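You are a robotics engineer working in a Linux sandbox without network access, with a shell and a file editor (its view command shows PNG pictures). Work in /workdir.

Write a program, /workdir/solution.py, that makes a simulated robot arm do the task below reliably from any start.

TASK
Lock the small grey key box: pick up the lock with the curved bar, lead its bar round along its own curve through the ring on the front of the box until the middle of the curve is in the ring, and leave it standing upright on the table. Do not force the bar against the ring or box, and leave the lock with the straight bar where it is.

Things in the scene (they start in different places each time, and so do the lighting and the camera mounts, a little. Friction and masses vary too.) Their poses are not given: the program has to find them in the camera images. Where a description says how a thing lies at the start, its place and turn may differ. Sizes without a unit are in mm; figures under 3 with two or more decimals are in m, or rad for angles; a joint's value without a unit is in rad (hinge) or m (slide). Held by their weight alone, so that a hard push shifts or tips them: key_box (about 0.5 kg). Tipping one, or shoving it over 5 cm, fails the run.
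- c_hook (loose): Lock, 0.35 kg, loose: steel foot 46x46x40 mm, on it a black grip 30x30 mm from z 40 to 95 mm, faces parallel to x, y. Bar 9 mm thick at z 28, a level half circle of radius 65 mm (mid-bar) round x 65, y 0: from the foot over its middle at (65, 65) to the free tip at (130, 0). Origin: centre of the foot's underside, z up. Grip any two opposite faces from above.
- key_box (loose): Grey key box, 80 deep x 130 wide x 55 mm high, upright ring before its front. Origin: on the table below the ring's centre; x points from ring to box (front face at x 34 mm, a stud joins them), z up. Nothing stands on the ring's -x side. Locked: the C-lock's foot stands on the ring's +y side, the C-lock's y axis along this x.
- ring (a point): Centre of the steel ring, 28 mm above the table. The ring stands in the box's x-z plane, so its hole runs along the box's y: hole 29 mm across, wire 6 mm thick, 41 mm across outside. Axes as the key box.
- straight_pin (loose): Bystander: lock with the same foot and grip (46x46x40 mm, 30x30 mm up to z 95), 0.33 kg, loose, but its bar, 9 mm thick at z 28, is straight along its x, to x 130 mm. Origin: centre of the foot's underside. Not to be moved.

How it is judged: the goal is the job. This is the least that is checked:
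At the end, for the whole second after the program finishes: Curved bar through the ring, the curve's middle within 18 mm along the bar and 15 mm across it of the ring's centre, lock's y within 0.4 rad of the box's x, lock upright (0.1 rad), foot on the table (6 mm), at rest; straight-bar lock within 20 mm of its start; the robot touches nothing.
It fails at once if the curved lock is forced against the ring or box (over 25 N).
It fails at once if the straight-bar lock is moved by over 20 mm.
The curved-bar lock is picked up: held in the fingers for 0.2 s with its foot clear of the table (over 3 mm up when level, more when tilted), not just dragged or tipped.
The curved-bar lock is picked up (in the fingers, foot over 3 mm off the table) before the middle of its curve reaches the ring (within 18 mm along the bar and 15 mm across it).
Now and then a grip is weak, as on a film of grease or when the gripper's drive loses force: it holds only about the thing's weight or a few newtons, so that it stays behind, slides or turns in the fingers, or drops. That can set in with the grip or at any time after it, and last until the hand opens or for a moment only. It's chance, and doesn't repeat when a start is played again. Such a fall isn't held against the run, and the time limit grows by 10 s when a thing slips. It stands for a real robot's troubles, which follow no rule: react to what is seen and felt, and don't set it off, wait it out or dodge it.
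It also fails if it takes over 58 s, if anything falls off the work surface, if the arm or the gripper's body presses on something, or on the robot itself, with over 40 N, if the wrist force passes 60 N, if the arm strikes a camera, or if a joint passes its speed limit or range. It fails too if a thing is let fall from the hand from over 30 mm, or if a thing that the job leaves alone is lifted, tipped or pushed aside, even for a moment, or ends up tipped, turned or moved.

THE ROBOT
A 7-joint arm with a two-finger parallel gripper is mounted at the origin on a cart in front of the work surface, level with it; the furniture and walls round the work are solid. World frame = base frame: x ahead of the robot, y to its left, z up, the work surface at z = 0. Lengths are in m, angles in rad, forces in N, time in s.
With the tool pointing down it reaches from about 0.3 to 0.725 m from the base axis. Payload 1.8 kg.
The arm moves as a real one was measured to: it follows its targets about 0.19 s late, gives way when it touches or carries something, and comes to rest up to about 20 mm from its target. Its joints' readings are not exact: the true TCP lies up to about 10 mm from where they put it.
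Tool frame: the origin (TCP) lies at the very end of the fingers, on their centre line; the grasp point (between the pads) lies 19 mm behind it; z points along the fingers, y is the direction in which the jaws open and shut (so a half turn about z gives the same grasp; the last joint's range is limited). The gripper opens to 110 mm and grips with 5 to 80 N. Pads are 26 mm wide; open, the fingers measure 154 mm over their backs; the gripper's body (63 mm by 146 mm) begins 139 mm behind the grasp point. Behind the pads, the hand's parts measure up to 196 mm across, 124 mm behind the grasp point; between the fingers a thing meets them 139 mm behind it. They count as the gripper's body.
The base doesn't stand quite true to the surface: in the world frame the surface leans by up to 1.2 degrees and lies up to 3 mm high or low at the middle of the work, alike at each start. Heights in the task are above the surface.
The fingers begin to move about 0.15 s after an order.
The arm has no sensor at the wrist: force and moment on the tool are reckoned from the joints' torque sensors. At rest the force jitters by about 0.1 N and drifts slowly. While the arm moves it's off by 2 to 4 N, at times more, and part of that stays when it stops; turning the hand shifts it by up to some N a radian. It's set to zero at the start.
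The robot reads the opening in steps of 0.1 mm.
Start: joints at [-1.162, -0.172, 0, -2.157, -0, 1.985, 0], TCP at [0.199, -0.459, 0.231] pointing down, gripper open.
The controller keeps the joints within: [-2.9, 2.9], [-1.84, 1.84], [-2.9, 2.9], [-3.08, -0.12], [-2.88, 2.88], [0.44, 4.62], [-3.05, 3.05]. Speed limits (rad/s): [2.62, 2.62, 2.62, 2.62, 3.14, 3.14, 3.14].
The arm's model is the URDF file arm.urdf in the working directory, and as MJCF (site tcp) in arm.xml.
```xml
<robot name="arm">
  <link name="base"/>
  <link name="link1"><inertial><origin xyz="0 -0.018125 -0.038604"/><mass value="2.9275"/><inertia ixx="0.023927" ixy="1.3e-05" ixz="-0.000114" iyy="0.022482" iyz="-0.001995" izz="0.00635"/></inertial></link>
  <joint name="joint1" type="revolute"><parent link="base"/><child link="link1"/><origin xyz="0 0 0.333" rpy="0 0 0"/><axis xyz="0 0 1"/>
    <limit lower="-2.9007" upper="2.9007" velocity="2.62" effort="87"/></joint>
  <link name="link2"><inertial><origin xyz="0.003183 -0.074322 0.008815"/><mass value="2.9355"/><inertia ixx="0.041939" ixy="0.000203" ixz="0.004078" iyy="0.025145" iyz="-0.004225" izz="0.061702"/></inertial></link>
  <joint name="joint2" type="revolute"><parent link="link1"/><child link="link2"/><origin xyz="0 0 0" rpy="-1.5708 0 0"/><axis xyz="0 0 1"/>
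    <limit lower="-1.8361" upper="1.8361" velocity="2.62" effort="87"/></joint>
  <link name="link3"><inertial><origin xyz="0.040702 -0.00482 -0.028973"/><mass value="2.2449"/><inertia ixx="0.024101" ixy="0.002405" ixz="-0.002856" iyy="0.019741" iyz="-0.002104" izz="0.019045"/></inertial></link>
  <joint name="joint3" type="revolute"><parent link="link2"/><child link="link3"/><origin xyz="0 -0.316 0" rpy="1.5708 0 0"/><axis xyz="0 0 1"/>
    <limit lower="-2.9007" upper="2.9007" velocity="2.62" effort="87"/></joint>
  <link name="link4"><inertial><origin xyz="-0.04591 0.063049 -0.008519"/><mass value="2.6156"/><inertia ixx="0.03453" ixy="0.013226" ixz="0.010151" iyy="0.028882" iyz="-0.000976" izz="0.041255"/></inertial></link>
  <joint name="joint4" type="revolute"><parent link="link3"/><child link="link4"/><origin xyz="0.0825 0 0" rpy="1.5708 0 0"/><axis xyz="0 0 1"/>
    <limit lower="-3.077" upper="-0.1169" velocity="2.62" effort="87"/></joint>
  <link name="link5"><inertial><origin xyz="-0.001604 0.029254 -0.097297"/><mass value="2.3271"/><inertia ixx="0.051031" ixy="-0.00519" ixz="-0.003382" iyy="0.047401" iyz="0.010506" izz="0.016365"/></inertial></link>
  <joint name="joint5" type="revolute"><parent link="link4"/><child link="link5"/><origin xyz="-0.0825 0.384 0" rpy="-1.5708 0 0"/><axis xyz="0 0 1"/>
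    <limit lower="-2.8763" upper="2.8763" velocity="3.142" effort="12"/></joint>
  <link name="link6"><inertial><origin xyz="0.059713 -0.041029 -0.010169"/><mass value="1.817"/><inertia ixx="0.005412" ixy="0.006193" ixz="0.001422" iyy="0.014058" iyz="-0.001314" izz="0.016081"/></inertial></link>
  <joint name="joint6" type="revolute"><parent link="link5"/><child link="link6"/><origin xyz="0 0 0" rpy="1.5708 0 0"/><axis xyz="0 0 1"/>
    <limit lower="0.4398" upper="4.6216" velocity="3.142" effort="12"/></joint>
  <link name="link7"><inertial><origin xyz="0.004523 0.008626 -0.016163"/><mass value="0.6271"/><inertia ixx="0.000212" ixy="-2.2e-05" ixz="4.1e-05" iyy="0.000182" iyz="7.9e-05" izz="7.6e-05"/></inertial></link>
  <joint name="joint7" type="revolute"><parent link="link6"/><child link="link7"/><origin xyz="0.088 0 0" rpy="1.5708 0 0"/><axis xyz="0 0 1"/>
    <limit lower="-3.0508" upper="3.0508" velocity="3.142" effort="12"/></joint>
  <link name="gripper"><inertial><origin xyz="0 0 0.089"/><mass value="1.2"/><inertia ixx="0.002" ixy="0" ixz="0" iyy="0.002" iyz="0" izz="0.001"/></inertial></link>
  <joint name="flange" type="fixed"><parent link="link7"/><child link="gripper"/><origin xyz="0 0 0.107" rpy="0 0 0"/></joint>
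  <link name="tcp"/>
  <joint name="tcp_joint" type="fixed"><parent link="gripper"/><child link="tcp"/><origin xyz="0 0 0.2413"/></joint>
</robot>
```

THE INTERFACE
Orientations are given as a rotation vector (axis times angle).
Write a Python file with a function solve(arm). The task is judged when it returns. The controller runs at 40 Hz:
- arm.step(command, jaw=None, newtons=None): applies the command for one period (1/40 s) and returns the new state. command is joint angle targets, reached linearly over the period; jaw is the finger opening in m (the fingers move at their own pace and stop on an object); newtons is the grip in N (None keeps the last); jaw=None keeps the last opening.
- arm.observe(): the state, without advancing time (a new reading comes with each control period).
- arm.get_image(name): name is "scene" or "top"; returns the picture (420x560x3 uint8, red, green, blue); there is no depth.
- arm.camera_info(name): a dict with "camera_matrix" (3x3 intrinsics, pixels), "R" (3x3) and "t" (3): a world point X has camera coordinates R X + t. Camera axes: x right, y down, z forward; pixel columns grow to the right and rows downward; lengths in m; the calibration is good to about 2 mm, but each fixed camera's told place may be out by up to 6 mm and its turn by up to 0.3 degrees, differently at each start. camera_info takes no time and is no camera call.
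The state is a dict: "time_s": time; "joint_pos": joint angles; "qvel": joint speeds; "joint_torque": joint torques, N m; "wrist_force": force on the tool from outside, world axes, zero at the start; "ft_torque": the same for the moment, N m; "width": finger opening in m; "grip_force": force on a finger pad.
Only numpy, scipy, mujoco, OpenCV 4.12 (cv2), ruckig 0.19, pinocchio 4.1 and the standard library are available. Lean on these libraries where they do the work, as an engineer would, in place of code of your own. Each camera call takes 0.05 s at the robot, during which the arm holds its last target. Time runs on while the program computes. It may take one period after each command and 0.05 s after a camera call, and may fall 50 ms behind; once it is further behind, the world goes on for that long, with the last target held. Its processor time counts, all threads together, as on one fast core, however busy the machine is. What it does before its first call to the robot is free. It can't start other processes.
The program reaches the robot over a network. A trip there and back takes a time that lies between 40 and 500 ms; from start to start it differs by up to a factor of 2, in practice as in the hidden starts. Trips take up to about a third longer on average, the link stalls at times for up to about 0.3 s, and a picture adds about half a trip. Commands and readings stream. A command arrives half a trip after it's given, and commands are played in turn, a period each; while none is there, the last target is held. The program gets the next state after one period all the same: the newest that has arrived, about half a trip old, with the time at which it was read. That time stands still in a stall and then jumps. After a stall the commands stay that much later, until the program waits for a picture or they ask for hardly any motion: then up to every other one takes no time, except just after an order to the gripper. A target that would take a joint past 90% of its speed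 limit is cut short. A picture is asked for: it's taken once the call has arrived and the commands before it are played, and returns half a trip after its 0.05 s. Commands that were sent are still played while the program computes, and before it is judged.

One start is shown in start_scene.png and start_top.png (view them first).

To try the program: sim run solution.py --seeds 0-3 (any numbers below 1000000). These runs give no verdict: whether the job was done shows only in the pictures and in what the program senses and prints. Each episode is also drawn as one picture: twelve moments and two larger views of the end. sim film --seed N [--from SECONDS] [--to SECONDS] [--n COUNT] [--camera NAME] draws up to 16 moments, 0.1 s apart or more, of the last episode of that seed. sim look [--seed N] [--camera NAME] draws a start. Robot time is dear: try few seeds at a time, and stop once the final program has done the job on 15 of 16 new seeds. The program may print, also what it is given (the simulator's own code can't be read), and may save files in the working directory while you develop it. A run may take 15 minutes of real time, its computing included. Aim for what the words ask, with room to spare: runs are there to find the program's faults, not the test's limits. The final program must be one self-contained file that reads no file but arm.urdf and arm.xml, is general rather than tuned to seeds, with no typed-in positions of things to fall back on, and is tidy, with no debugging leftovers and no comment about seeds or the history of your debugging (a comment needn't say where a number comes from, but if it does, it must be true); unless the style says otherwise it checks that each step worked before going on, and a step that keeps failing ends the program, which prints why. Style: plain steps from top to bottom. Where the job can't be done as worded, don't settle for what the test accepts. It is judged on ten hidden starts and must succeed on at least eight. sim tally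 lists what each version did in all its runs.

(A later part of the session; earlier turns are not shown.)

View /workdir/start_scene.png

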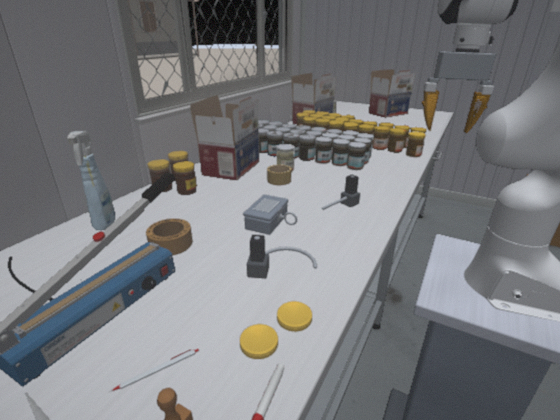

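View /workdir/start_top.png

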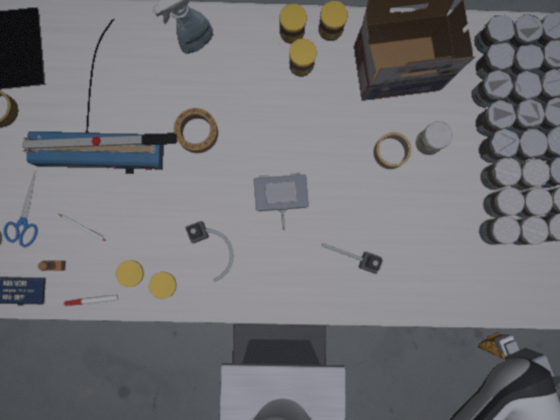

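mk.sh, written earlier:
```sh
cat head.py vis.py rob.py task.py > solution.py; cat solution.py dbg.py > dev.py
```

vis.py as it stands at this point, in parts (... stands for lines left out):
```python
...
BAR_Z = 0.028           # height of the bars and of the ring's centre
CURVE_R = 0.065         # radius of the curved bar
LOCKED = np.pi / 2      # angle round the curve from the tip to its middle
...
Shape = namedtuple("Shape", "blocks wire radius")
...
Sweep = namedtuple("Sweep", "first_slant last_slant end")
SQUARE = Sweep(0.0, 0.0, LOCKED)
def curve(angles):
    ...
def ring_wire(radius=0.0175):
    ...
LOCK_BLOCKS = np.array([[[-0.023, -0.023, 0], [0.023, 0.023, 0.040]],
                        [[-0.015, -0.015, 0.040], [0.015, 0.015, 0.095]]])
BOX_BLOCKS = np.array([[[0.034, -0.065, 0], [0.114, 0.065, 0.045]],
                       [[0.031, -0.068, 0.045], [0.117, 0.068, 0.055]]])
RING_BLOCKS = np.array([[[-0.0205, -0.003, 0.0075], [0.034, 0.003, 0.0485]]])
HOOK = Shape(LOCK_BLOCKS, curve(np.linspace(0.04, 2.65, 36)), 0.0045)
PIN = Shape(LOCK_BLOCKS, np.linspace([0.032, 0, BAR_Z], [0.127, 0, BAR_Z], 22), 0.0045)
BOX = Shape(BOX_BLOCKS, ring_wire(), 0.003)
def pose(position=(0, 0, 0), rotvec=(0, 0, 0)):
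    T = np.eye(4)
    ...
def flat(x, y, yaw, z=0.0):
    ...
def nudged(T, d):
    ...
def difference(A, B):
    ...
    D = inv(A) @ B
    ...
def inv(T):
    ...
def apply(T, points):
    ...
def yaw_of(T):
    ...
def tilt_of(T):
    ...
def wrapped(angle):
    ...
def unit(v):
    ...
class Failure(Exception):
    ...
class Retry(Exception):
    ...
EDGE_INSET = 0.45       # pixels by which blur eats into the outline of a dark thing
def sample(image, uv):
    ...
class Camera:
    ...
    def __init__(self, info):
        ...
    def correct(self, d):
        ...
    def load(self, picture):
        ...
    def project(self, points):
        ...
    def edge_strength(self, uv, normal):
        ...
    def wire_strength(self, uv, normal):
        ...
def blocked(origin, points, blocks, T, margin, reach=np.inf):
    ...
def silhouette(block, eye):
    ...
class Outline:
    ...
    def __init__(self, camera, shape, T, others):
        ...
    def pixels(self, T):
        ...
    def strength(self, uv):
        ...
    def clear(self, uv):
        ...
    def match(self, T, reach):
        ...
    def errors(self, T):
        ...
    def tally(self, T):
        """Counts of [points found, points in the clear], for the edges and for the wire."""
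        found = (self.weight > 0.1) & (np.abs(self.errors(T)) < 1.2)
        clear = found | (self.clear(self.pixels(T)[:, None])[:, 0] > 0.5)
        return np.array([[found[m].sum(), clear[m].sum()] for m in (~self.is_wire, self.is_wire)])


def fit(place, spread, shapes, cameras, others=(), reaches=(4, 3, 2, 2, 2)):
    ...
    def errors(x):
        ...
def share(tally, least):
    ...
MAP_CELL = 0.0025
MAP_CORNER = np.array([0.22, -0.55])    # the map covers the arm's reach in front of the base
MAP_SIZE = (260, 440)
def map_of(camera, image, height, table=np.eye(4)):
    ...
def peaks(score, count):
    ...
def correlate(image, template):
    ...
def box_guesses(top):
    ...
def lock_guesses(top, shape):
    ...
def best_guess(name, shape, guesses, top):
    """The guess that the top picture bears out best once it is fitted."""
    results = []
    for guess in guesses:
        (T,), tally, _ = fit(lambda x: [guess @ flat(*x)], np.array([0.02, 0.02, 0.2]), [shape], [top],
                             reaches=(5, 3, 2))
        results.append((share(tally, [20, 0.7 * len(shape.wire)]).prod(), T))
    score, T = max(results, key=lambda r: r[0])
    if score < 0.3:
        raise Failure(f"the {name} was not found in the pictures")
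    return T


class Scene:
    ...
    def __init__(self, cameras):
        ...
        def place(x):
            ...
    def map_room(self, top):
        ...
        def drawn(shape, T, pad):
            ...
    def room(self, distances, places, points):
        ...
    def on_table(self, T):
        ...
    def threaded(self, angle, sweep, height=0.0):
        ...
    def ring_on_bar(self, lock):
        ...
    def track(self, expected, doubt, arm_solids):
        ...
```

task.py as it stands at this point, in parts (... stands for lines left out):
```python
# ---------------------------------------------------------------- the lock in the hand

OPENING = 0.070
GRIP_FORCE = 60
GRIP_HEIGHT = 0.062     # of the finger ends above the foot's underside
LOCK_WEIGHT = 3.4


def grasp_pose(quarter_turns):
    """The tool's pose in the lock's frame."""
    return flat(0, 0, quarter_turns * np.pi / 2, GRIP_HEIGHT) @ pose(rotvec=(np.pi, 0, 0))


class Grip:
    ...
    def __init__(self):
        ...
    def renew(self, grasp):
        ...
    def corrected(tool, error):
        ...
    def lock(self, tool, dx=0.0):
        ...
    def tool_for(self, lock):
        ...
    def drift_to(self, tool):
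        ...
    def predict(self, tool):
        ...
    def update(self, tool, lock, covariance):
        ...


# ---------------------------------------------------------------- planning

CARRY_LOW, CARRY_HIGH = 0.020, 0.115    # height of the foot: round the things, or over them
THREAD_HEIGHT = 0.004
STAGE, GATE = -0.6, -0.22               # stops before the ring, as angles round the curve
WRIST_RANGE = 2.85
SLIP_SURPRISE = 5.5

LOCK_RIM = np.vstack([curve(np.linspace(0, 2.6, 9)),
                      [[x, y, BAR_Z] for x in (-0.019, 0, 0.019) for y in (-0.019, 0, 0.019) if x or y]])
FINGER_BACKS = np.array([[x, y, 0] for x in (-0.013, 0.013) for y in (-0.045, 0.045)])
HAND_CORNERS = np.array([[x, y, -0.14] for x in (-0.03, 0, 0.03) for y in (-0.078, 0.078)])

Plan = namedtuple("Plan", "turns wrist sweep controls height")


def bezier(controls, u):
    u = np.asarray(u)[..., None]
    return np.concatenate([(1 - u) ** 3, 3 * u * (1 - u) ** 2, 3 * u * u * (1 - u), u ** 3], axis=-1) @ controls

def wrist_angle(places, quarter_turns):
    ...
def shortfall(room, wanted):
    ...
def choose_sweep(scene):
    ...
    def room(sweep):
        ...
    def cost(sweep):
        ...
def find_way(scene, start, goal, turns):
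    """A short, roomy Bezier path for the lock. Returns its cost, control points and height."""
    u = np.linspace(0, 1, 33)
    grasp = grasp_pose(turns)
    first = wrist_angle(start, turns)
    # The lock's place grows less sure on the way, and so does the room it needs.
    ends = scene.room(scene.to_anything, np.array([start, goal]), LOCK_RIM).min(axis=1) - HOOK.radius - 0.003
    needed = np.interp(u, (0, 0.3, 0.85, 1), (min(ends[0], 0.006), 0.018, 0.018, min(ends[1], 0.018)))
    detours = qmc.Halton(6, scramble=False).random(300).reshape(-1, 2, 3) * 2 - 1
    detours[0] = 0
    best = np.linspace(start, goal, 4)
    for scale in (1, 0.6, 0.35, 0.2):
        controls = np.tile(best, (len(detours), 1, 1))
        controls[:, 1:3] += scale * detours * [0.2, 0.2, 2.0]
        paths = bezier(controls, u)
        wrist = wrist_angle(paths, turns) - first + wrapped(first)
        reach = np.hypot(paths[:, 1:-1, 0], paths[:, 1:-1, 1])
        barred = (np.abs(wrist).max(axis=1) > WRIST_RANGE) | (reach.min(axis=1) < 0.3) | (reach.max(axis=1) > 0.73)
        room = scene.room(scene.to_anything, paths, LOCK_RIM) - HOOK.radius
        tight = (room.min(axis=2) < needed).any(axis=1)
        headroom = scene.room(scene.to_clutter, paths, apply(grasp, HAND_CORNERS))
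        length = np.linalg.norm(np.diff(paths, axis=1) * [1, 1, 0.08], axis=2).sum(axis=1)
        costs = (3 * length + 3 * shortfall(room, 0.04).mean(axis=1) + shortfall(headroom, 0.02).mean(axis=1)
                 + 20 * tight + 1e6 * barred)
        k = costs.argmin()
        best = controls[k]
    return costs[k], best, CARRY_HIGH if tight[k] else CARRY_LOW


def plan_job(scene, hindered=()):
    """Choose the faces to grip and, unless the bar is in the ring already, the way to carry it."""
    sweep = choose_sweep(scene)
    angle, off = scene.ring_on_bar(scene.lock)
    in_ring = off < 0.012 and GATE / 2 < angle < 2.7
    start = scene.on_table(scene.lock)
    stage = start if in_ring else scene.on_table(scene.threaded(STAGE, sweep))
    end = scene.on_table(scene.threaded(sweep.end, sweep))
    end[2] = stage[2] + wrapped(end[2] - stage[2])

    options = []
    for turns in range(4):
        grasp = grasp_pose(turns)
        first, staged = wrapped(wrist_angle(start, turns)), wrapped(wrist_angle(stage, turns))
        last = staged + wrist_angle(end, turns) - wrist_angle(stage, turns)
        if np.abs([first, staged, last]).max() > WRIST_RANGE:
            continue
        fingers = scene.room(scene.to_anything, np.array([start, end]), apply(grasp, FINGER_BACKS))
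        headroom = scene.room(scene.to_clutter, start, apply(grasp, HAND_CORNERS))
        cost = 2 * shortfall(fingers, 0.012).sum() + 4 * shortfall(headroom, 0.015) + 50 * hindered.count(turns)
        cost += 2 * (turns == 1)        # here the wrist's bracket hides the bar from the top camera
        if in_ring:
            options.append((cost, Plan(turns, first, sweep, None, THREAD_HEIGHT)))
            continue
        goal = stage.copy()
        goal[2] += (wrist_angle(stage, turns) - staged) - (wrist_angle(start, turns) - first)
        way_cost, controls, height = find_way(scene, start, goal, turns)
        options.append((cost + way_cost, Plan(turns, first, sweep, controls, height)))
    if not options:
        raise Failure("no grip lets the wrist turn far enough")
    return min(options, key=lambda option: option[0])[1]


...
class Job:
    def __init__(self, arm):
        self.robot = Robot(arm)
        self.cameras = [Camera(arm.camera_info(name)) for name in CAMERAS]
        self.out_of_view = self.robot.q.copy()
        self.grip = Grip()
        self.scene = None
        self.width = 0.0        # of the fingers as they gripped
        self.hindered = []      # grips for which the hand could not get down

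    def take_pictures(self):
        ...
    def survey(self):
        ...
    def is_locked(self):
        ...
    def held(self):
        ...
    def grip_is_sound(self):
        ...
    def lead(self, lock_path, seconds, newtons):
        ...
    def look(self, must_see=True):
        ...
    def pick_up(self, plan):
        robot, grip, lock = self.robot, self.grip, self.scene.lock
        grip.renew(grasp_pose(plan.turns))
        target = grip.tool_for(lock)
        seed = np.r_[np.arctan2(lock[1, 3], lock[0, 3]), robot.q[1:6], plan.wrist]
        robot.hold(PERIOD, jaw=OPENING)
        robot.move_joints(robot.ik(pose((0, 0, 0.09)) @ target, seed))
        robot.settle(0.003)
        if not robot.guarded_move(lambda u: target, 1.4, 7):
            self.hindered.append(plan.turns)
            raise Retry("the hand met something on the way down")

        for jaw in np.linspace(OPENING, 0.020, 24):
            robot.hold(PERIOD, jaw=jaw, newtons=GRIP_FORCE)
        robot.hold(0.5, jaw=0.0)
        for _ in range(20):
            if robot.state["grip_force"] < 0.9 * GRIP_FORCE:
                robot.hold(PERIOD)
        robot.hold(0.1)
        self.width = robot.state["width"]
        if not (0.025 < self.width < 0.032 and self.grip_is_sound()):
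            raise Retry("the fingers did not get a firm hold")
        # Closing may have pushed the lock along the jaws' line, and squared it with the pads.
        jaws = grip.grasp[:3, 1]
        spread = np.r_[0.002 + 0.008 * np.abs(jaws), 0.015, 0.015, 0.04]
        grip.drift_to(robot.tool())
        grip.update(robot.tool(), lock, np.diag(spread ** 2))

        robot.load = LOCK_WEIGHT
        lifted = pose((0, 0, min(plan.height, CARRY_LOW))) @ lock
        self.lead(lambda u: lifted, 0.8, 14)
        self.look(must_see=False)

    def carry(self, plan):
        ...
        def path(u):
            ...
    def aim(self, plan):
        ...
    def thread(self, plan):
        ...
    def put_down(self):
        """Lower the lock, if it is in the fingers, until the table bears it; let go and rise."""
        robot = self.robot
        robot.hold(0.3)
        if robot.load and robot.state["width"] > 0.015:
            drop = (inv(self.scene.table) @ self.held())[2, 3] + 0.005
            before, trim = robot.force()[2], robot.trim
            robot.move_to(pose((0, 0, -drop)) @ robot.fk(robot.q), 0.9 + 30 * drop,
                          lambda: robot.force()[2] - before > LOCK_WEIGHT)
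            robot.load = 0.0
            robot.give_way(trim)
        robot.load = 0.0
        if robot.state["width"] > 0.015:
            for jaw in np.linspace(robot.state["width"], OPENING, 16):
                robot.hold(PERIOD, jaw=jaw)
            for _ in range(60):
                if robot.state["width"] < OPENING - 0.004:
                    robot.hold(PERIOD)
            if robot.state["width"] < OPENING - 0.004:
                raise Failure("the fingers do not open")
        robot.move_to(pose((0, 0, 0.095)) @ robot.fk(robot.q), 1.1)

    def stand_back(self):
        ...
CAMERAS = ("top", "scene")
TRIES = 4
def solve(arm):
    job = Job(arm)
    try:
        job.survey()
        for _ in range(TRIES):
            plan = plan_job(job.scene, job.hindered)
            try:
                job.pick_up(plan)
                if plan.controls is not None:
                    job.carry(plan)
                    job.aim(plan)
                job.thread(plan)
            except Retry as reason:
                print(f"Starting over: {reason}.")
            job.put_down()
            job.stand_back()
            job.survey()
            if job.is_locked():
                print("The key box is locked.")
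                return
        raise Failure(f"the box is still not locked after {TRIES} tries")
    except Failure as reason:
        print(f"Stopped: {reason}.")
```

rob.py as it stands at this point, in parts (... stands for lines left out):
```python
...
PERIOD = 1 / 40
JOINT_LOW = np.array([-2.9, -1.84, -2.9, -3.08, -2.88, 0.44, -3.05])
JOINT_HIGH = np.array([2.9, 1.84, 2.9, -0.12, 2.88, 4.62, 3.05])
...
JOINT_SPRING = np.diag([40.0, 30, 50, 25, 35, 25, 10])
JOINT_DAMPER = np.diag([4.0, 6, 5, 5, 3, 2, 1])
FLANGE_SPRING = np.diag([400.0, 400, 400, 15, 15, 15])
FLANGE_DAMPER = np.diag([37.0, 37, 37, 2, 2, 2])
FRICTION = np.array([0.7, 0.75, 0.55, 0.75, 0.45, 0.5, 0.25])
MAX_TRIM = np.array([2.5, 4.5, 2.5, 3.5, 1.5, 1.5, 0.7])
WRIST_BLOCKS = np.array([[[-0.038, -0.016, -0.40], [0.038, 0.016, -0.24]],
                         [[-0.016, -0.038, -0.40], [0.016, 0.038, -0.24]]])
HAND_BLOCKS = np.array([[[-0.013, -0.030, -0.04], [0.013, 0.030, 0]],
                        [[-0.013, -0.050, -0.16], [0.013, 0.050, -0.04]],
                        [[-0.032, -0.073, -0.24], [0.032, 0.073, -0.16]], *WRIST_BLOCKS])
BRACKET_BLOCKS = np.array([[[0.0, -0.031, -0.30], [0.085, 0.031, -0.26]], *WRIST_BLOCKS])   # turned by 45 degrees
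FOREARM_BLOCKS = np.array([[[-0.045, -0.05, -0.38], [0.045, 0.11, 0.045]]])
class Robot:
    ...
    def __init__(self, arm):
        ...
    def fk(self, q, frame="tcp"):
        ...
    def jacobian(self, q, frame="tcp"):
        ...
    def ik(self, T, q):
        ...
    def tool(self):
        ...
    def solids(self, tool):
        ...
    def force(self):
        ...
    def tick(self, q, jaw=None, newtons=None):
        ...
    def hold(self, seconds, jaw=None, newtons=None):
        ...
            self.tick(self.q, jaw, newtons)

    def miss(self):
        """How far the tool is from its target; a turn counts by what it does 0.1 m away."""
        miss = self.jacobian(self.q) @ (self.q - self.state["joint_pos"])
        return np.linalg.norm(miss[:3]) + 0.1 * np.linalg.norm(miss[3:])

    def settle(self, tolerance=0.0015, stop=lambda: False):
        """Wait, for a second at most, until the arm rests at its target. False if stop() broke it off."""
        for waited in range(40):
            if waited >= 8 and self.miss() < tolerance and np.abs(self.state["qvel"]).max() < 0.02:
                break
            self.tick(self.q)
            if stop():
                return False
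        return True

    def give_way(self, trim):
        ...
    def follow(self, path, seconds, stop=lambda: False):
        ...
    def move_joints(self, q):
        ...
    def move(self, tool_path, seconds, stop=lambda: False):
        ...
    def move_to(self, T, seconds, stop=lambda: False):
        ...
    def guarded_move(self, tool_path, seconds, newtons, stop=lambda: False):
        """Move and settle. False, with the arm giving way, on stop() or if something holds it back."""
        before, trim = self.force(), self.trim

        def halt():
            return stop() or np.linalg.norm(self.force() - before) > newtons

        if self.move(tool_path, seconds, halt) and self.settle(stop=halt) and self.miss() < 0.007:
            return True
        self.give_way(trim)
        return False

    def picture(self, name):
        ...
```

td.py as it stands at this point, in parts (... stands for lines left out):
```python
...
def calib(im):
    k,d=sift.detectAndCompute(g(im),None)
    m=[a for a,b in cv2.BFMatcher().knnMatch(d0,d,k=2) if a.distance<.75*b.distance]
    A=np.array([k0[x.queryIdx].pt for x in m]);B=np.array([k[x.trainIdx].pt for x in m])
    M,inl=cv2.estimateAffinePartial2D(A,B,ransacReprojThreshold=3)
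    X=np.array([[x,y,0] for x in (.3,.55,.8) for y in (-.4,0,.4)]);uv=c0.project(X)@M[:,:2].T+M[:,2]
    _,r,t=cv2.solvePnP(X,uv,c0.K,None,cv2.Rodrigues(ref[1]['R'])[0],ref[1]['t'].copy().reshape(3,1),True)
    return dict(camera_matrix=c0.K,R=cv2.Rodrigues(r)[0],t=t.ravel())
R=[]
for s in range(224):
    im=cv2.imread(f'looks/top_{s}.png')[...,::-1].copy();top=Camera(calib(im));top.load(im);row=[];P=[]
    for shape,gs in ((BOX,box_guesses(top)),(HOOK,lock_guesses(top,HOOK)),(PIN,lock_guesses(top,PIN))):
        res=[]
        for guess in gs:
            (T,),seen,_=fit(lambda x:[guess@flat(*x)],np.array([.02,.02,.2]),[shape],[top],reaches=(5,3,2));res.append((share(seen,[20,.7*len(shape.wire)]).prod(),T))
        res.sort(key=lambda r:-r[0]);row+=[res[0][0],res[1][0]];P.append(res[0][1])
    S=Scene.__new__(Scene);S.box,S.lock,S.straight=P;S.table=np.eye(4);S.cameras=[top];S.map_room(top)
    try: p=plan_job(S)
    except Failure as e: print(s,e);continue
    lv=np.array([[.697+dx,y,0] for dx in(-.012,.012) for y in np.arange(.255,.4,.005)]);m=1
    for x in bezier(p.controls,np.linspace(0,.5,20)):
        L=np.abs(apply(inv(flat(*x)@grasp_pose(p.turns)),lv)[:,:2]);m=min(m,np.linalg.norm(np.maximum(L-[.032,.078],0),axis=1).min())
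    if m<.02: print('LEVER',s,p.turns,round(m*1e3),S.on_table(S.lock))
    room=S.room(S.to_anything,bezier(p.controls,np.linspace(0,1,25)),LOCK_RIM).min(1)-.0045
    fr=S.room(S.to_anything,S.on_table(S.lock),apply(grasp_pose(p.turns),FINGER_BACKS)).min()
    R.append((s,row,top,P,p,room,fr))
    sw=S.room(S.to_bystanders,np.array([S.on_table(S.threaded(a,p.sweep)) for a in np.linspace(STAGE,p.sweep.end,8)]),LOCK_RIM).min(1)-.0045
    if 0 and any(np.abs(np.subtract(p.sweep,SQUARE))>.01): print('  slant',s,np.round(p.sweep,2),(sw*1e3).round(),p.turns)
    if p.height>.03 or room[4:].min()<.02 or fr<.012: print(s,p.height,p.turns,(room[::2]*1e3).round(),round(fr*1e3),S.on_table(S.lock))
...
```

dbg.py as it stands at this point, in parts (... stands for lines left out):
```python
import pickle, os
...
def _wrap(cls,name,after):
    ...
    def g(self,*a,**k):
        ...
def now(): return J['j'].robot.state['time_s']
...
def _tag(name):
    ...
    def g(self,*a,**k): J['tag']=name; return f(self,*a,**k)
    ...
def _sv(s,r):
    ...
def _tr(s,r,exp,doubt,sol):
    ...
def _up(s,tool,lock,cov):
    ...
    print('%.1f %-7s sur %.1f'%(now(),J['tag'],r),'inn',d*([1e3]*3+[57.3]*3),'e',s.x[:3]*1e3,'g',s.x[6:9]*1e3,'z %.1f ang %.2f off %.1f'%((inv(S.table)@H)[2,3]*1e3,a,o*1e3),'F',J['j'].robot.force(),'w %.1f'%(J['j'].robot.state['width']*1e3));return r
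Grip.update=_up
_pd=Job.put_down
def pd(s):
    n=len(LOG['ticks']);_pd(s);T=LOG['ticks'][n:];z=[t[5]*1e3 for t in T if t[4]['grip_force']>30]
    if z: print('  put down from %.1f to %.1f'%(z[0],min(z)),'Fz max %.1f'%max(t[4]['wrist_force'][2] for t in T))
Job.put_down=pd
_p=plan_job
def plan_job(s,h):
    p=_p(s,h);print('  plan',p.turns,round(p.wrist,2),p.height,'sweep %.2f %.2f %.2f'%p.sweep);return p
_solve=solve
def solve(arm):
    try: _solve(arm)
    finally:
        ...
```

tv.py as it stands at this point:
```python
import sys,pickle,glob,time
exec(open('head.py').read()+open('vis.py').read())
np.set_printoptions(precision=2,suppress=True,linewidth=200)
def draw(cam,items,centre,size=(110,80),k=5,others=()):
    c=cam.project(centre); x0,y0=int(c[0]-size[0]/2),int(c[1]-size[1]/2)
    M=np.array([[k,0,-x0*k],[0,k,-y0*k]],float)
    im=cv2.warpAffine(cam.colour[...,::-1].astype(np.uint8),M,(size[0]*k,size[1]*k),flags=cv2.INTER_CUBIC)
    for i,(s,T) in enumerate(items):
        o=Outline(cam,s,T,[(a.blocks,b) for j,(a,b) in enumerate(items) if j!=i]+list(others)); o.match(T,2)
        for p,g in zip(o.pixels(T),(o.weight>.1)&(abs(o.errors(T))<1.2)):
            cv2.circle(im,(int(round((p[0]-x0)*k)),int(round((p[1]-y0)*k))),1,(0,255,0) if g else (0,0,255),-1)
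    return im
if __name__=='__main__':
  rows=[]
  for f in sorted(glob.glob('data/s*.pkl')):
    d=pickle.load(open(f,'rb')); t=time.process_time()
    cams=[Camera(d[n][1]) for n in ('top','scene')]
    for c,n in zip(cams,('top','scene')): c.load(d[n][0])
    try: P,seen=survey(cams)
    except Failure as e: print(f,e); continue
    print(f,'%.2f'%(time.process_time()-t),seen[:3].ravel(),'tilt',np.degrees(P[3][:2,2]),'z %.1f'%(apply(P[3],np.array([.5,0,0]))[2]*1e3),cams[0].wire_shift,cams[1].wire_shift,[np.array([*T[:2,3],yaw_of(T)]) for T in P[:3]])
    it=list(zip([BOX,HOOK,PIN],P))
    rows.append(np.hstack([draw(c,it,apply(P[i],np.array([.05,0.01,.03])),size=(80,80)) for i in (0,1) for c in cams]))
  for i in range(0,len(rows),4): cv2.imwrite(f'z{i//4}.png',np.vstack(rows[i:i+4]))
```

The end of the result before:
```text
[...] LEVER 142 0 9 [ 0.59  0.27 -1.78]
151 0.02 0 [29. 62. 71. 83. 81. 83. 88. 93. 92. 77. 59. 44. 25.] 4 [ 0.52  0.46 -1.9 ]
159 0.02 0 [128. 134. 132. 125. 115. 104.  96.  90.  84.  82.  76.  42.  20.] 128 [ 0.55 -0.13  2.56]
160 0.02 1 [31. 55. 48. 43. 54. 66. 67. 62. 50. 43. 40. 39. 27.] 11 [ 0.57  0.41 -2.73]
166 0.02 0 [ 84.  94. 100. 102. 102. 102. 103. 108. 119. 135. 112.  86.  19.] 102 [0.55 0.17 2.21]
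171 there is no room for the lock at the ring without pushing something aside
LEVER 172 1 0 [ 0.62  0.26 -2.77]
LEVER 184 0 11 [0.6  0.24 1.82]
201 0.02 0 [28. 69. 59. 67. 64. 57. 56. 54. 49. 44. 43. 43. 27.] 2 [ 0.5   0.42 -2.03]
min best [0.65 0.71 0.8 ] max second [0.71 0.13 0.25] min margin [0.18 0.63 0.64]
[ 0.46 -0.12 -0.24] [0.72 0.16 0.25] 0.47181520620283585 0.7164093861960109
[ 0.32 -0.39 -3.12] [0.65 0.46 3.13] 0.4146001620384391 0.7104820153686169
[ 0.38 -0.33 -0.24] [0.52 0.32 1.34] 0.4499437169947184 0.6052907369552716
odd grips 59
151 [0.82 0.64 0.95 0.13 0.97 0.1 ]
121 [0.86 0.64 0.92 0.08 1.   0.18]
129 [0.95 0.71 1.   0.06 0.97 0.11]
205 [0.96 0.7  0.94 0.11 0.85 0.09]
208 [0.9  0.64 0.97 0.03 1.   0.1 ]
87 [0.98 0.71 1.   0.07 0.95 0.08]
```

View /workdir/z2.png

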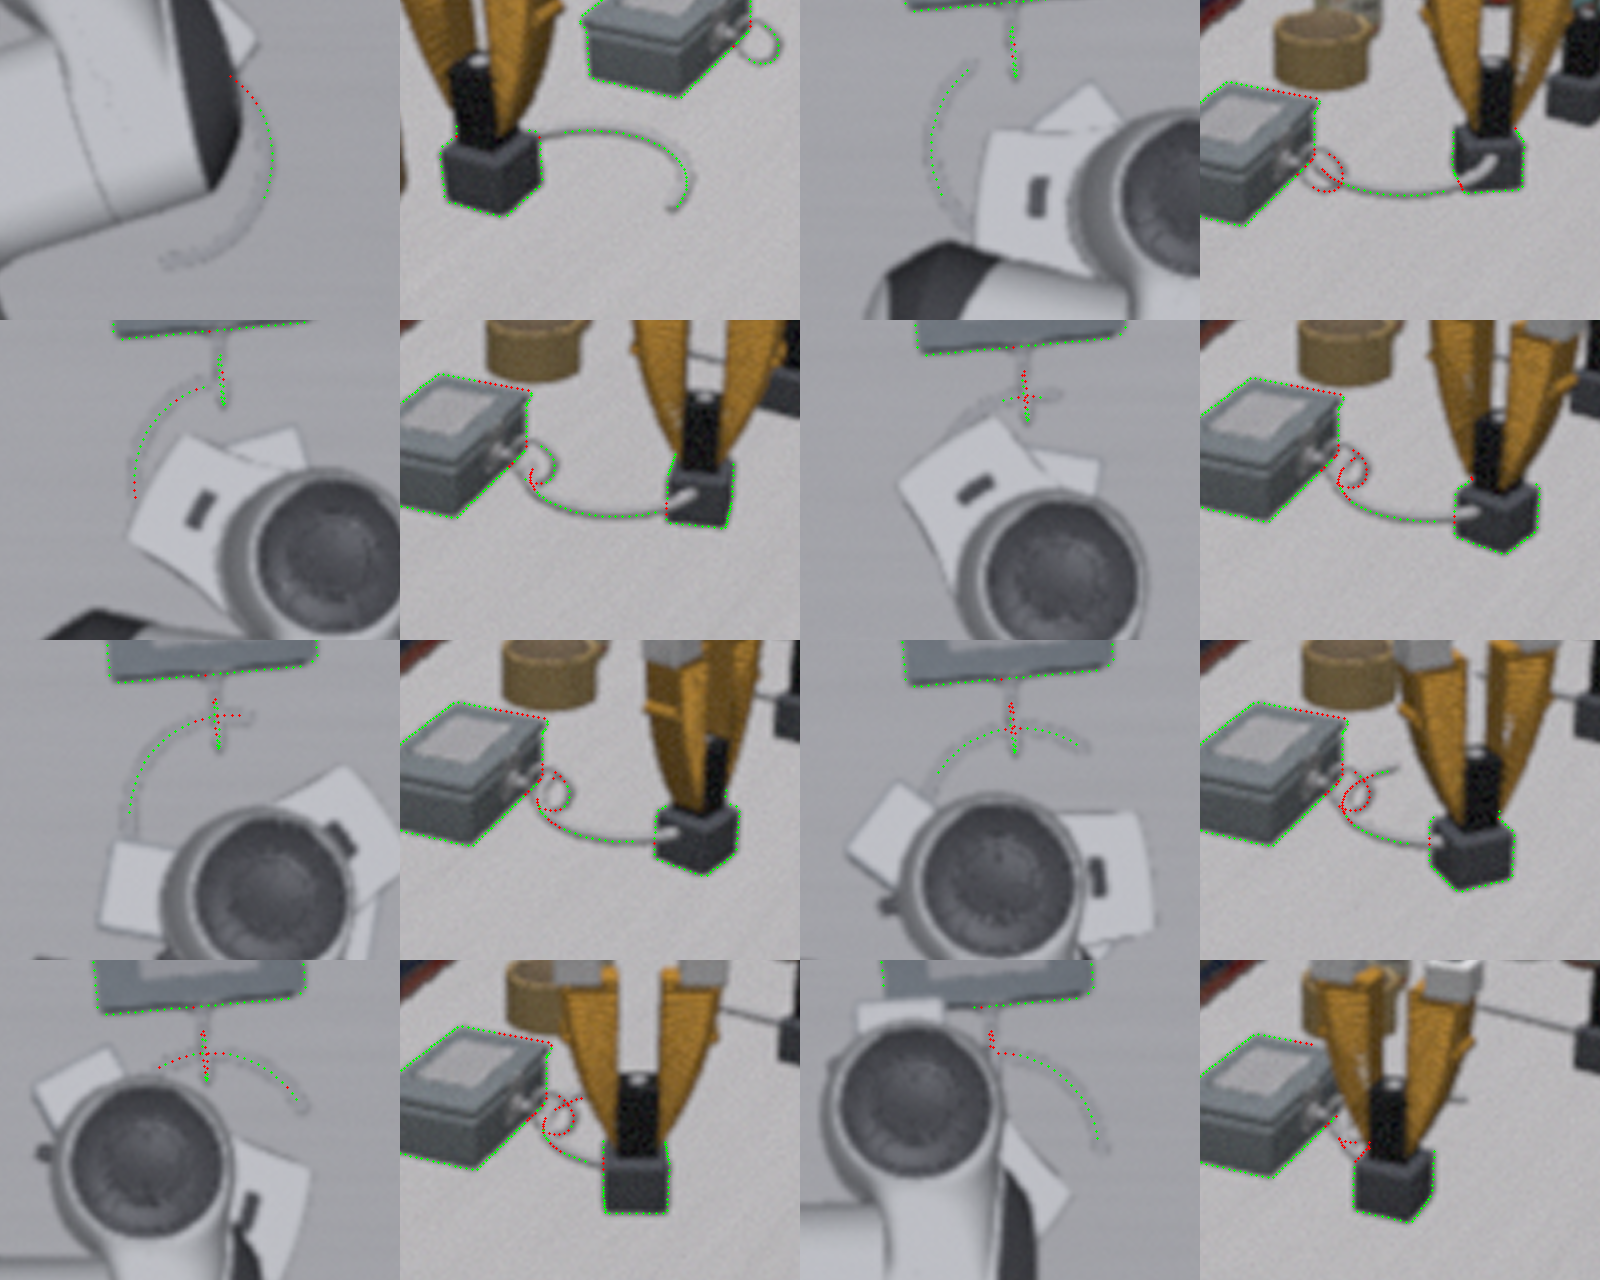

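```bash
cd /workdir; python - <<'E'
def sub(s,a,b):
    assert a in s,a
    return s.replace(a,b)
s=open('vis.py').read()
s=sub(s,"Counts of [points found, points in the clear], for","Counts of [points found, points in the clear, all points], for")
s=sub(s,"[found[m].sum(), clear[m].sum()]","[found[m].sum(), clear[m].sum(), m.sum()]")
s=sub(s,"results.append((share(tally, [20, 0.7 * len(shape.wire)]).prod(), T))","results.append((share(tally, np.maximum(0.85 * tally[..., 2], 10)).prod(), T))")
open('vis.py','w').write(s)
s=open('task.py').read()
s=sub(s,'"turns wrist sweep controls height"','"turns wrist sweep controls height regrip"')
s=sub(s,"""        if np.abs([first, staged, last]).max() > WRIST_RANGE:
            continue
""","""        regrip = abs(last) > WRIST_RANGE    # this grip only serves to bring the lock to the ring
        if max(abs(first), abs(staged)) > WRIST_RANGE or (regrip and in_ring):
            continue
""")
s=sub(s,"""        cost += 2 * (turns == 1) ""","""        cost += 9 * regrip + 2 * (turns == 1) """).replace("(turns == 1)        # here the wrist's bracket hides the bar from the top camera","(turns == 1)   # with one turn the wrist hides the bar from above")
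s=sub(s,"None, THREAD_HEIGHT)))","None, THREAD_HEIGHT, False)))")
s=sub(s,"controls, height)))","controls, height, regrip)))")
s=sub(s,"""                    job.aim(plan)
""","""                    if plan.regrip:
                        raise Retry("the wrist needs another grip for the turn")
                    job.aim(plan)
""")
s=sub(s,"WRIST_RANGE = 2.85","WRIST_RANGE = 2.9")
s=sub(s,"""        robot.move_joints(robot.ik(pose((0, 0, 0.09)) @ target, seed))
        robot.settle(0.003)
        if not robot.guarded_move(lambda u: target, 1.4, 7):
            self.hindered.append(plan.turns)
            raise Retry("the hand met something on the way down")
""","""        robot.move_joints(robot.ik(pose((0, 0, HOVER)) @ target, seed))
        for above, newtons in ((0.05, 10), (0.0, 7)):
            if not robot.guarded_move(lambda u: pose((0, 0, above)) @ target, 1.1, newtons):
                self.hindered = plan.turns % 2
                raise Retry("the hand met something on the way down")
        self.hindered = None
""")
s=sub(s,"self.hindered = []      # grips for which the hand could not get down","self.hindered = None    # the pair of faces to which the hand last could not get down")
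s=sub(s,"hindered=()","hindered=None").replace("50 * hindered.count(turns)","50 * (turns % 2 == hindered)")
s=sub(s,"robot.move_to(pose((0, 0, 0.095)) @ robot.fk(robot.q), 1.1)","robot.move_to(pose((0, 0, HOVER)) @ robot.fk(robot.q), 1.3)")
s=sub(s,"LOCK_WEIGHT = 3.4\n","LOCK_WEIGHT = 3.4\nHOVER = 0.175           # the empty hand travels this far above the grip, clear of the clutter\n")
open('task.py','w').write(s)
s=open('rob.py').read()
s=sub(s,"def settle(self, tolerance=0.0015, stop=lambda: False):","def settle(self, stop):").replace("self.miss() < tolerance","self.miss() < 0.0015").replace("settle(stop=halt)","settle(halt)")
open('rob.py','w').write(s)
s=open('td.py').read().replace("share(seen,[20,.7*len(shape.wire)])","share(seen,np.maximum(.85*seen[...,2],10))").replace("    if m<.02:","    if p.regrip: print('regrip',s,p.turns,S.on_table(S.lock))\n    if m<.012:").replace("if p.height>.03 or room[4:].min()<.02 or fr<.012","if p.height>.03")
open('td.py','w').write(s)
s=open('dbg.py').read().replace("'sweep %.2f %.2f %.2f'%p.sweep","'sweep %.2f %.2f %.2f'%p.sweep,p.regrip")
s=s.replace("_p=plan_job","""_gm=Robot.guarded_move
def gm(s,path,sec,N,*a):
    n=len(LOG['ticks']);f=s.force();r=_gm(s,path,sec,N,*a);F=np.array([t[4]['wrist_force'] for t in LOG['ticks'][n:]])
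    F=np.array([F[max(i-5,0):i+1].mean(0) for i in range(len(F))]);J.setdefault('gm',[]).append('%.0f/%d'%(np.linalg.norm(F-f,axis=1).max(),N)+('' if r else '!'));return r
Robot.guarded_move=gm
_p=plan_job""").replace("print(n)","print(n,' '.join(J.get('gm',[])))")
open('dbg.py','w').write(s)
E
export OMP_NUM_THREADS=1; python td.py; python - <<'E'
exec(open('/workdir/tv.py').read().split("if __name__")[0])
T=[]
for f in sorted(glob.glob('data/s*.pkl'))[:12]:
    d=pickle.load(open(f,'rb'));c=Camera(d['scene'][1]);c.load(d['scene'][0]);im=d['scene'][0][...,::-1].copy();im[...,0]=im[...,0]*c.bare;T.append(im[130:350,140:470])
cv2.imwrite('z.png',np.vstack([np.hstack(T[i:i+4]) for i in (0,4,8)]))
E
```

View /workdir/z.png

```text
regrip 11 3 [0.57 0.28 2.23]
regrip 59 3 [0.57 0.32 2.09]
LEVER 61 0 9 [0.6  0.3  2.22]
LEVER 65 0 2 [0.62 0.28 2.65]
regrip 72 3 [ 0.6  -0.25  2.  ]
regrip 77 3 [ 0.6  -0.32  2.47]
regrip 90 2 [ 0.61  0.2  -2.94]
regrip 91 2 [ 0.6   0.25 -2.78]
regrip 112 2 [ 0.58  0.26 -2.73]
regrip 116 3 [ 0.58 -0.24  1.47]
regrip 132 2 [ 0.58  0.28 -2.57]
regrip 137 2 [ 0.58  0.27 -2.81]
regrip 140 3 [0.62 0.16 1.82]
LEVER 142 0 9 [ 0.59  0.27 -1.78]
171 there is no room for the lock at the ring without pushing something aside
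LEVER 172 1 0 [ 0.62  0.26 -2.77]
regrip 184 3 [0.6  0.24 1.82]
regrip 195 2 [ 0.56 -0.19  2.98]
min best [0.65 0.71 0.8 ] max second [0.47 0.1  0.19] min margin [0.43 0.65 0.69]
[ 0.46 -0.12 -0.24] [0.72 0.16 0.25] 0.47181520620283585 0.7164093861960109
[ 0.32 -0.39 -3.12] [0.65 0.46 3.13] 0.4146001620384391 0.7104820153686169
[ 0.38 -0.33 -0.24] [0.52 0.32 1.34] 0.4499437169947184 0.6052907369552716
odd grips 63
121 [0.86 0.43 0.92 0.07 1.   0.1 ]
151 [0.82 0.38 0.95 0.06 0.97 0.1 ]
129 [0.95 0.47 1.   0.05 0.97 0.07]
221 [0.9  0.42 1.   0.06 1.   0.07]
214 [0.88 0.37 0.97 0.05 0.97 0.1 ]
101 [0.94 0.43 0.94 0.06 1.   0.16]
```

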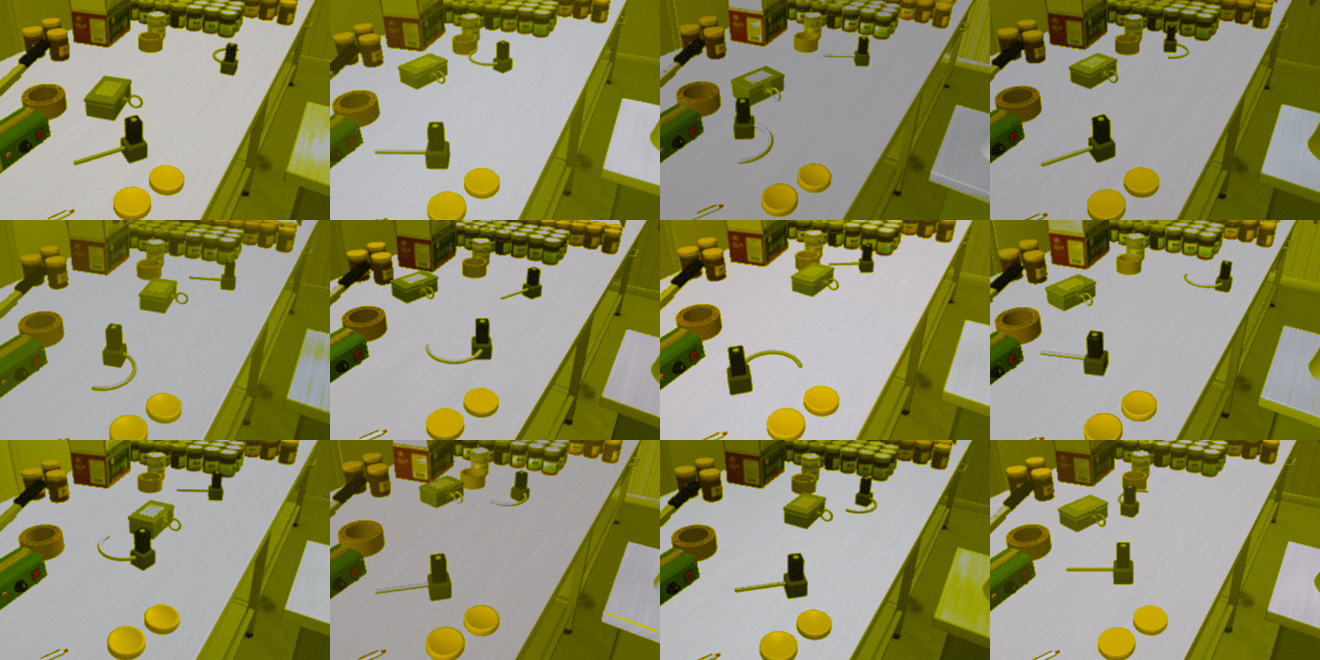

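```bash
cd /workdir; python - <<'E'
s=open('task.py').read()
s=s.replace("HAND_CORNERS = np.array([[x, y, -0.14] for x in (-0.03, 0, 0.03) for y in (-0.078, 0.078)])","SLIDER_ENDS = np.array([[x, y, -0.14] for x in (-0.016, 0.016) for y in (-0.078, -0.06, 0.06, 0.078)])").replace("HAND_CORNERS","SLIDER_ENDS")
s=s.replace("4 * shortfall(headroom, 0.015)","9 * shortfall(headroom, 0.012)").replace("shortfall(headroom, 0.02).mean","shortfall(headroom, 0.025).mean")
open('task.py','w').write(s)
s=open('td.py').read().replace("L-[.032,.078]","L-[.016,.078]");open('td.py','w').write(s)
E
export OMP_NUM_THREADS=1; python td.py | head -24; sh mk.sh;  sim run dev.py --seeds 120,65,172,49
```

```text
regrip 11 3 [0.57 0.28 2.23]
regrip 33 3 [ 0.5  -0.37  0.73]
regrip 48 3 [0.58 0.33 2.2 ]
regrip 59 3 [0.57 0.32 2.09]
regrip 61 3 [0.6  0.3  2.22]
regrip 72 3 [ 0.6  -0.25  2.  ]
regrip 77 3 [ 0.6  -0.32  2.47]
regrip 90 2 [ 0.61  0.2  -2.94]
regrip 91 2 [ 0.6   0.25 -2.78]
regrip 112 2 [ 0.58  0.26 -2.73]
regrip 116 3 [ 0.58 -0.24  1.47]
regrip 132 2 [ 0.58  0.28 -2.57]
regrip 137 2 [ 0.58  0.27 -2.81]
regrip 140 3 [0.62 0.16 1.82]
regrip 160 2 [ 0.57  0.41 -2.73]
171 there is no room for the lock at the ring without pushing something aside
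regrip 172 2 [ 0.62  0.26 -2.77]
regrip 184 3 [0.6  0.24 1.82]
regrip 195 2 [ 0.56 -0.19  2.98]
min best [0.65 0.71 0.8 ] max second [0.47 0.1  0.19] min margin [0.43 0.65 0.69]
[ 0.46 -0.12 -0.24] [0.72 0.16 0.25] 0.47181520620283585 0.7164093861960109
[ 0.32 -0.39 -3.12] [0.65 0.46 3.13] 0.4146001620384391 0.7104820153686169
[ 0.38 -0.33 -0.24] [0.52 0.32 1.34] 0.4499437169947184 0.6052907369552716
odd grips 63
seed 120: ran (33.63 s, 1.52 s of it while the program computed)
  peaks (forces smoothed over 0.04 s; joint_speed as a share of its limit): {'wrist_N': 3.59, 'joint_speed': 0.66}
  printed:
    0.5 survey box [ 596.  -136.2    4.2] lock [ 527.   238.  -120.4] pin [ 487.6 -253.8   31.4] along -47.5 off 269.0
      plan 0 2.52 0.02 sweep -0.45 -0.27 1.57 False
    8.2 pick_up sur 0.1 inn [ 0.4  0.2 -0.4 -0.  -0.1 -0.1] e [ 0.  -0.1 -0.1] g [ 0.2 -0.   0.2] z 0.0 ang 0.84 off 269.1 F [ 1.2 -0.4  1.3] w 27.8
    10.1 pick_up sur 1.5 inn [-0.   3.   0.1 -1.3 -0.1 -1.3] e [ 2.5 -1.6  0.1] g [ 0.2 -0.1  0.1] z 20.7 ang 0.85 off 267.8 F [ 0.4 -1.3 -4.9] w 27.8
    14.9 carry   sur 1.8 inn [-20.4  -0.2   4.5   0.4   1.1   0.5] e [-10.3  -4.7   4.5] g [-6.1 -0.3  0. ] z 23.9 ang -0.47 off 28.3 F [-0.9 -1.1 -3.2] w 27.8
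    17.6 aim     sur 2.0 inn [ 0.8 -1.8 -2.3  1.4  0.5  2.7] e [-9.8 -5.2  3.7] g [-6.3 -0.3 -0. ] z 3.7 ang -0.23 off 3.1 F [-1.  -0.6 -2.3] w 27.8
    19.8 thread  sur 1.2 inn [-2.1  1.8  0.5  0.   1.5 -0.2] e [-8.7 -4.4  3.7] g [-7.5 -0.2 -0.1] z 3.0 ang 0.19 off 2.6 F [ 0.  -0.4 -3.8] w 27.8
    21.9 thread  sur 1.1 inn [ 0.3  1.2 -0.5 -0.5  0.2  0.6] e [-7.4 -4.8  3.3] g [-8.3 -0.3 -0.1] z 3.5 ang 0.65 off 3.7 F [-0.4 -0.7 -2. ] w 27.8
    23.9 thread  sur 1.7 inn [-1.   0.9 -1.2 -0.4  3.7  0. ] e [-6.6 -4.7  3.1] g [-8.8 -0.2 -0.1] z 3.5 ang 1.11 off 2.9 F [-0.6 -0.6 -3.1] w 27.8
    26.0 thread  sur 1.1 inn [-0.   0.6  1.   0.5 -0.8 -1.2] e [-6.4 -4.5  3.8] g [-9.1 -0.2 -0.2] z 4.5 ang 1.56 off 4.8 F [ 0.2  0.  -3.8] w 27.8
      put down from 4.5 to 1.6 Fz max 5.8
    31.9 survey box [ 595.1 -136.     4.4] lock [ 545.1  -59.5 -102.2] pin [ 486.8 -253.8   30.7] along 0.7 off 0.1
    The key box is locked.
    data/run_235658.pkl 2/10 1/7 6/14 3/14 2/9 2/8 2/8 2/8 1/8
seed 65: ran (35.61 s, 1.5 s of it while the program computed)
  peaks (forces smoothed over 0.04 s; joint_speed as a share of its limit): {'wrist_N': 4.94, 'joint_speed': 0.58}
  printed:
    0.3 survey box [537.7  15.8  -7.7] lock [624.8 274.1 152.8] pin [ 404.1 -284.2    4.7] along 24.3 off 224.5
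      plan 0 -2.25 0.02 sweep -0.00 0.00 1.57 False
    7.9 pick_up sur 0.1 inn [ 0.2  0.3 -0.6  0.1 -0.1 -0. ] e [-0.1 -0.1 -0.2] g [ 0.1 -0.   0.4] z 0.0 ang 1.94 off 224.7 F [1.7 1.6 1.6] w 27.9
    9.7 pick_up sur 2.0 inn [-5.9  4.4 -3.4 -0.4  1.4 -0.9] e [-1.1 -2.8 -0.3] g [-0.2 -0.1  0.5] z 20.1 ang 1.96 off 223.2 F [ 3.2  0.1 -4. ] w 27.9
    18.3 carry   sur 1.2 inn [-1.6  4.7  4.2  0.2  0.7  1.1] e [-3.3  1.8  4. ] g [-1.3 -0.2  0.4] z 24.2 ang -0.67 off 23.7 F [ 3.1 -1.6 -3.8] w 27.9
    20.0 aim     sur 1.7 inn [-1.3 -1.5 -1.2  1.7  1.5  1.3] e [-4.1  0.8  3.5] g [-0.6 -0.   0.4] z 3.5 ang -0.21 off 2.2 F [ 1.8 -1.8 -2.5] w 27.9
    21.8 thread  sur 1.4 inn [ 0.3 -2.  -1.1  0.9  1.3  1.2] e [-5.2 -0.3  3.2] g [0.6 0.1 0.5] z 3.5 ang 0.24 off 2.6 F [ 0.6 -1.8 -2.9] w 27.9
    23.7 thread  sur 0.8 inn [-0.3 -0.2  0.2 -1.1  0.2 -0.2] e [-5.2 -0.   3.2] g [0.6 0.1 0.4] z 3.2 ang 0.68 off 2.8 F [-1.1 -1.7 -4.1] w 27.9
    25.6 thread  sur 1.6 inn [-1.3 -0.6 -0.  -1.4  2.3  0.1] e [-5.2  0.3  3.2] g [0.6 0.2 0.4] z 3.7 ang 1.12 off 2.9 F [-0.7 -0.8 -3.3] w 27.9
    27.5 thread  sur 0.5 inn [-0.4 -0.   0.8 -0.2  0.1 -0.1] e [-5.1  0.5  3.7] g [0.5 0.2 0.4] z 4.2 ang 1.55 off 4.0 F [ 0.3  1.  -2.8] w 27.9
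      put down from 4.2 to 2.2 Fz max 9.7
    33.9 survey box [537.9  15.6  -7.7] lock [484.3  88.4 -99.1] pin [ 404.4 -284.4    4.4] along 1.7 off 0.6
    The key box is locked.
    data/run_998554.pkl 2/10 2/7 6/14 2/14 2/9 2/8 2/8 2/8 3/8
seed 172: stopped at 58.00 s: out of time (58.0 s, 2.38 s of it while the program computed)
  peaks (forces smoothed over 0.04 s; joint_speed as a share of its limit): {'wrist_N': 26.31, 'joint_speed': 0.62}
  printed:
    0.4 survey box [624.7 -24.1  -5.4] lock [ 625.9  256.2 -158. ] pin [ 426.8 -280.4   25.2] along -10.3 off 197.7
      plan 1 1.57 0.02 sweep -0.00 0.00 1.57 False
    Starting over: the hand met something on the way down.
    9.7 survey box [624.6 -24.   -5.5] lock [ 625.9  256.2 -158. ] pin [ 426.8 -280.3   25.2] along -10.3 off 197.6
      plan 2 0.0 0.02 sweep -0.00 0.00 1.57 True
    17.1 pick_up sur 0.1 inn [ 0.1  0.1 -0.4 -0.  -0.1 -0.1] e [ 0.  -0.  -0.1] g [-0.   0.   0.3] z 0.0 ang 1.41 off 197.6 F [ 2.9 -1.   1.5] w 27.9
    19.2 pick_up sur 1.2 inn [-0.2 -0.3  1.1 -1.6  0.3  0.2] e [ 0.3 -0.7  0.1] g [0. 0. 0.] z 20.9 ang 1.41 off 198.0 F [ 2.  -1.1 -3.7] w 27.9
    24.6 carry   sur 1.0 inn [-2.6  1.1  2.2  1.   1.   1.1] e [-1.2 -0.1  2.5] g [ 0.6  0.  -0.1] z 22.8 ang -0.62 off 21.6 F [ 0.2  2.3 -3.2] w 27.9
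    Starting over: the wrist needs another grip for the turn.
      put down from 22.8 to 0.8 Fz max 6.2
    31.4 survey box [623.5 -23.2  -5.5] lock [500.8 -48.5  28.9] pin [ 426.  -279.7   25.4] along -141.0 off 1.1
      plan 0 -0.6 0.02 sweep -0.00 0.00 1.57 False
    39.5 pick_up sur 0.1 inn [-0.   0.2 -0.7  0.   0.   0.1] e [-1.2 -0.1  2.3] g [-0.  -0.   0.5] z 0.0 ang -0.59 off 1.0 F [1.5 0.  0.7] w 27.9
    41.3 pick_up sur 1.5 inn [ 0.3 -1.1 -1.7  1.  -0.6  2.1] e [-1.1 -0.3  2. ] g [-0.  -0.   0.7] z 19.9 ang -0.60 off 20.5 F [ 3.6 -1.6 -4.8] w 27.9
    43.7 carry   sur 0.9 inn [ 0.3 -1.2 -0.3  0.2 -0.4  1.2] e [-1.  -0.5  2. ] g [0.  0.  0.7] z 19.6 ang -0.61 off 19.6 F [ 2.2  0.1 -4. ] w 27.9
    45.5 aim     sur 0.9 inn [-1.2 -0.1  0.5 -0.3  0.3 -0.8] e [-2.  -0.9  2.1] g [0.5 0.2 0.7] z 4.0 ang -0.22 off 3.8 F [ 2.9 -1.9 -2.9] w 27.9
    48.3 thread  sur 1.5 inn [-1.9  1.1  1.7 -0.7  0.9 -1.3] e [-2.2 -0.3  2.6] g [0.2 0.2 0.6] z 4.8 ang 0.24 off 4.5 F [ 1.3 -2.1 -2.8] w 27.9
    51.1 thread  sur 0.8 inn [-0.7 -0.   1.  -1.2 -1.2 -0. ] e [-2.1  0.1  2.9] g [-0.1  0.3  0.5] z 3.9 ang 0.67 off 4.4 F [-0.1 -0.9 -3.4] w 27.9
    53.1 thread  sur 1.8 inn [-0.  -0.8 -1.  -1.5  2.8 -1.2] e [-2.6  0.4  2.8] g [0.2 0.4 0.5] z 3.7 ang 1.13 off 3.1 F [ 0.1 -0.8 -3.1] w 27.9
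    55.9 thread  sur 1.3 inn [ 1.1  0.7 -0.5  0.2  0.  -1.7] e [-2.8  0.3  2.8] g [0.4 0.3 0.5] z 3.7 ang 1.56 off 3.6 F [-0.7 -0.2 -3.9] w 27.9
    data/run_932907.pkl 25/10! 1/10 2/7 6/14 4/14 3/10 2/7 6/14 3/14 2/9 2/8 2/8 2/8 2/8
seed 49: ran (49.46 s, 1.96 s of it while the program computed)
  peaks (forces smoothed over 0.04 s; joint_speed as a share of its limit): {'wrist_N': 4.44, 'joint_speed': 0.58}
  printed:
    0.4 survey box [480.5  96.1   3.4] lock [ 398.6 -338.5  149.4] pin [432.3 191.4  52.3] along -190.9 off 359.5
      plan 1 1.4 0.02 sweep 0.45 0.27 1.57 False
    7.0 pick_up sur 0.1 inn [ 0.9  0.1 -0.7  0.  -0.1  0. ] e [-0.3  0.1 -0.2] g [0.  0.  0.4] z 0.0 ang -1.37 off 359.6 F [0.3 1.7 1.3] w 28.2
    Starting over: the grip gave way.
      put down from 0.1 to -0.1 Fz max 6.6
    12.9 survey box [480.5  96.    3.4] lock [ 397.5 -338.   146.3] pin [432.3 191.4  52.3] along -187.5 off 355.9
      plan 1 1.45 0.02 sweep 0.45 0.27 1.57 False
    19.1 pick_up sur 0.1 inn [ 0.7  0.2 -0.4  0.  -0.1 -0.1] e [-0.4  0.2 -0.3] g [0.2 0.  0.3] z 0.0 ang -1.31 off 356.0 F [-0.1  1.6  1.3] w 27.6
    20.8 pick_up sur 0.8 inn [-1.8  3.3 -2.4  0.4  0.4  0. ] e [-1.3  0.5 -0.6] g [0.4 0.  0.7] z 19.9 ang -1.31 off 357.7 F [ 1.5  0.8 -3.8] w 27.6
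    29.0 carry   sur 1.0 inn [-2.5  3.3  1.9  1.1  0.8  0.5] e [-4.5  0.2  1.4] g [ 0.5 -0.1  0.6] z 22.0 ang -0.62 off 21.4 F [ 1.3  0.9 -5.2] w 27.6
    31.6 aim     sur 1.3 inn [-0.4  0.8  0.5  0.   1.2 -1.6] e [-4.9  0.5  1.4] g [ 0.  -0.   0.6] z 4.4 ang -0.21 off 4.4 F [ 1.3  2.1 -4. ] w 27.6
    34.0 thread  sur 1.6 inn [-0.9  2.1  2.3 -0.2  1.5 -0.1] e [-4.9  1.6  2.5] g [ 0.2 -0.3  0.5] z 5.1 ang 0.22 off 4.1 F [ 0.1  1.  -4. ] w 27.6
    36.8 thread  sur 2.8 inn [ 2.  -2.6 -1.8  0.9 -0.4  3.4] e [-4.6  0.6  2.3] g [ 0.3 -0.1  0.6] z 3.9 ang 0.65 off 3.9 F [ 2.6 -0.1 -4.1] w 27.6
    39.1 thread  sur 2.0 inn [ 3.5 -2.1 -2.8 -0.6  0.4 -0.6] e [-4.4 -1.9  0.9] g [0.9 0.4 0.8] z 2.2 ang 1.16 off 1.9 F [ 2.8 -0.7 -4.5] w 27.6
    41.1 thread  sur 0.9 inn [ 1.2  0.2 -0.5  0.  -0.1  0.6] e [-4.3 -2.8  0.6] g [1.3 0.4 0.8] z 2.7 ang 1.58 off 2.7 F [ 3.2  0.  -4.6] w 27.6
      put down from 2.7 to 0.4 Fz max 3.2
    47.8 survey box [477.9  97.5   3.6] lock [397.4 137.9 -70.7] pin [430.1 192.6  52.4] along 0.3 off 2.3
    The key box is locked.
    data/run_035854.pkl 2/10 2/7 2/14! 2/10 2/7 6/14 3/14 2/9 2/8 3/8 2/8 2/8
seed 49 drawn, picture: /workdir/pics/film_31_49.png
seed 65 drawn, picture: /workdir/pics/film_31_65.png
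seed 120 drawn, picture: /workdir/pics/film_31_120.png
seed 172 drawn, picture: /workdir/pics/film_31_172.png
4 run
```

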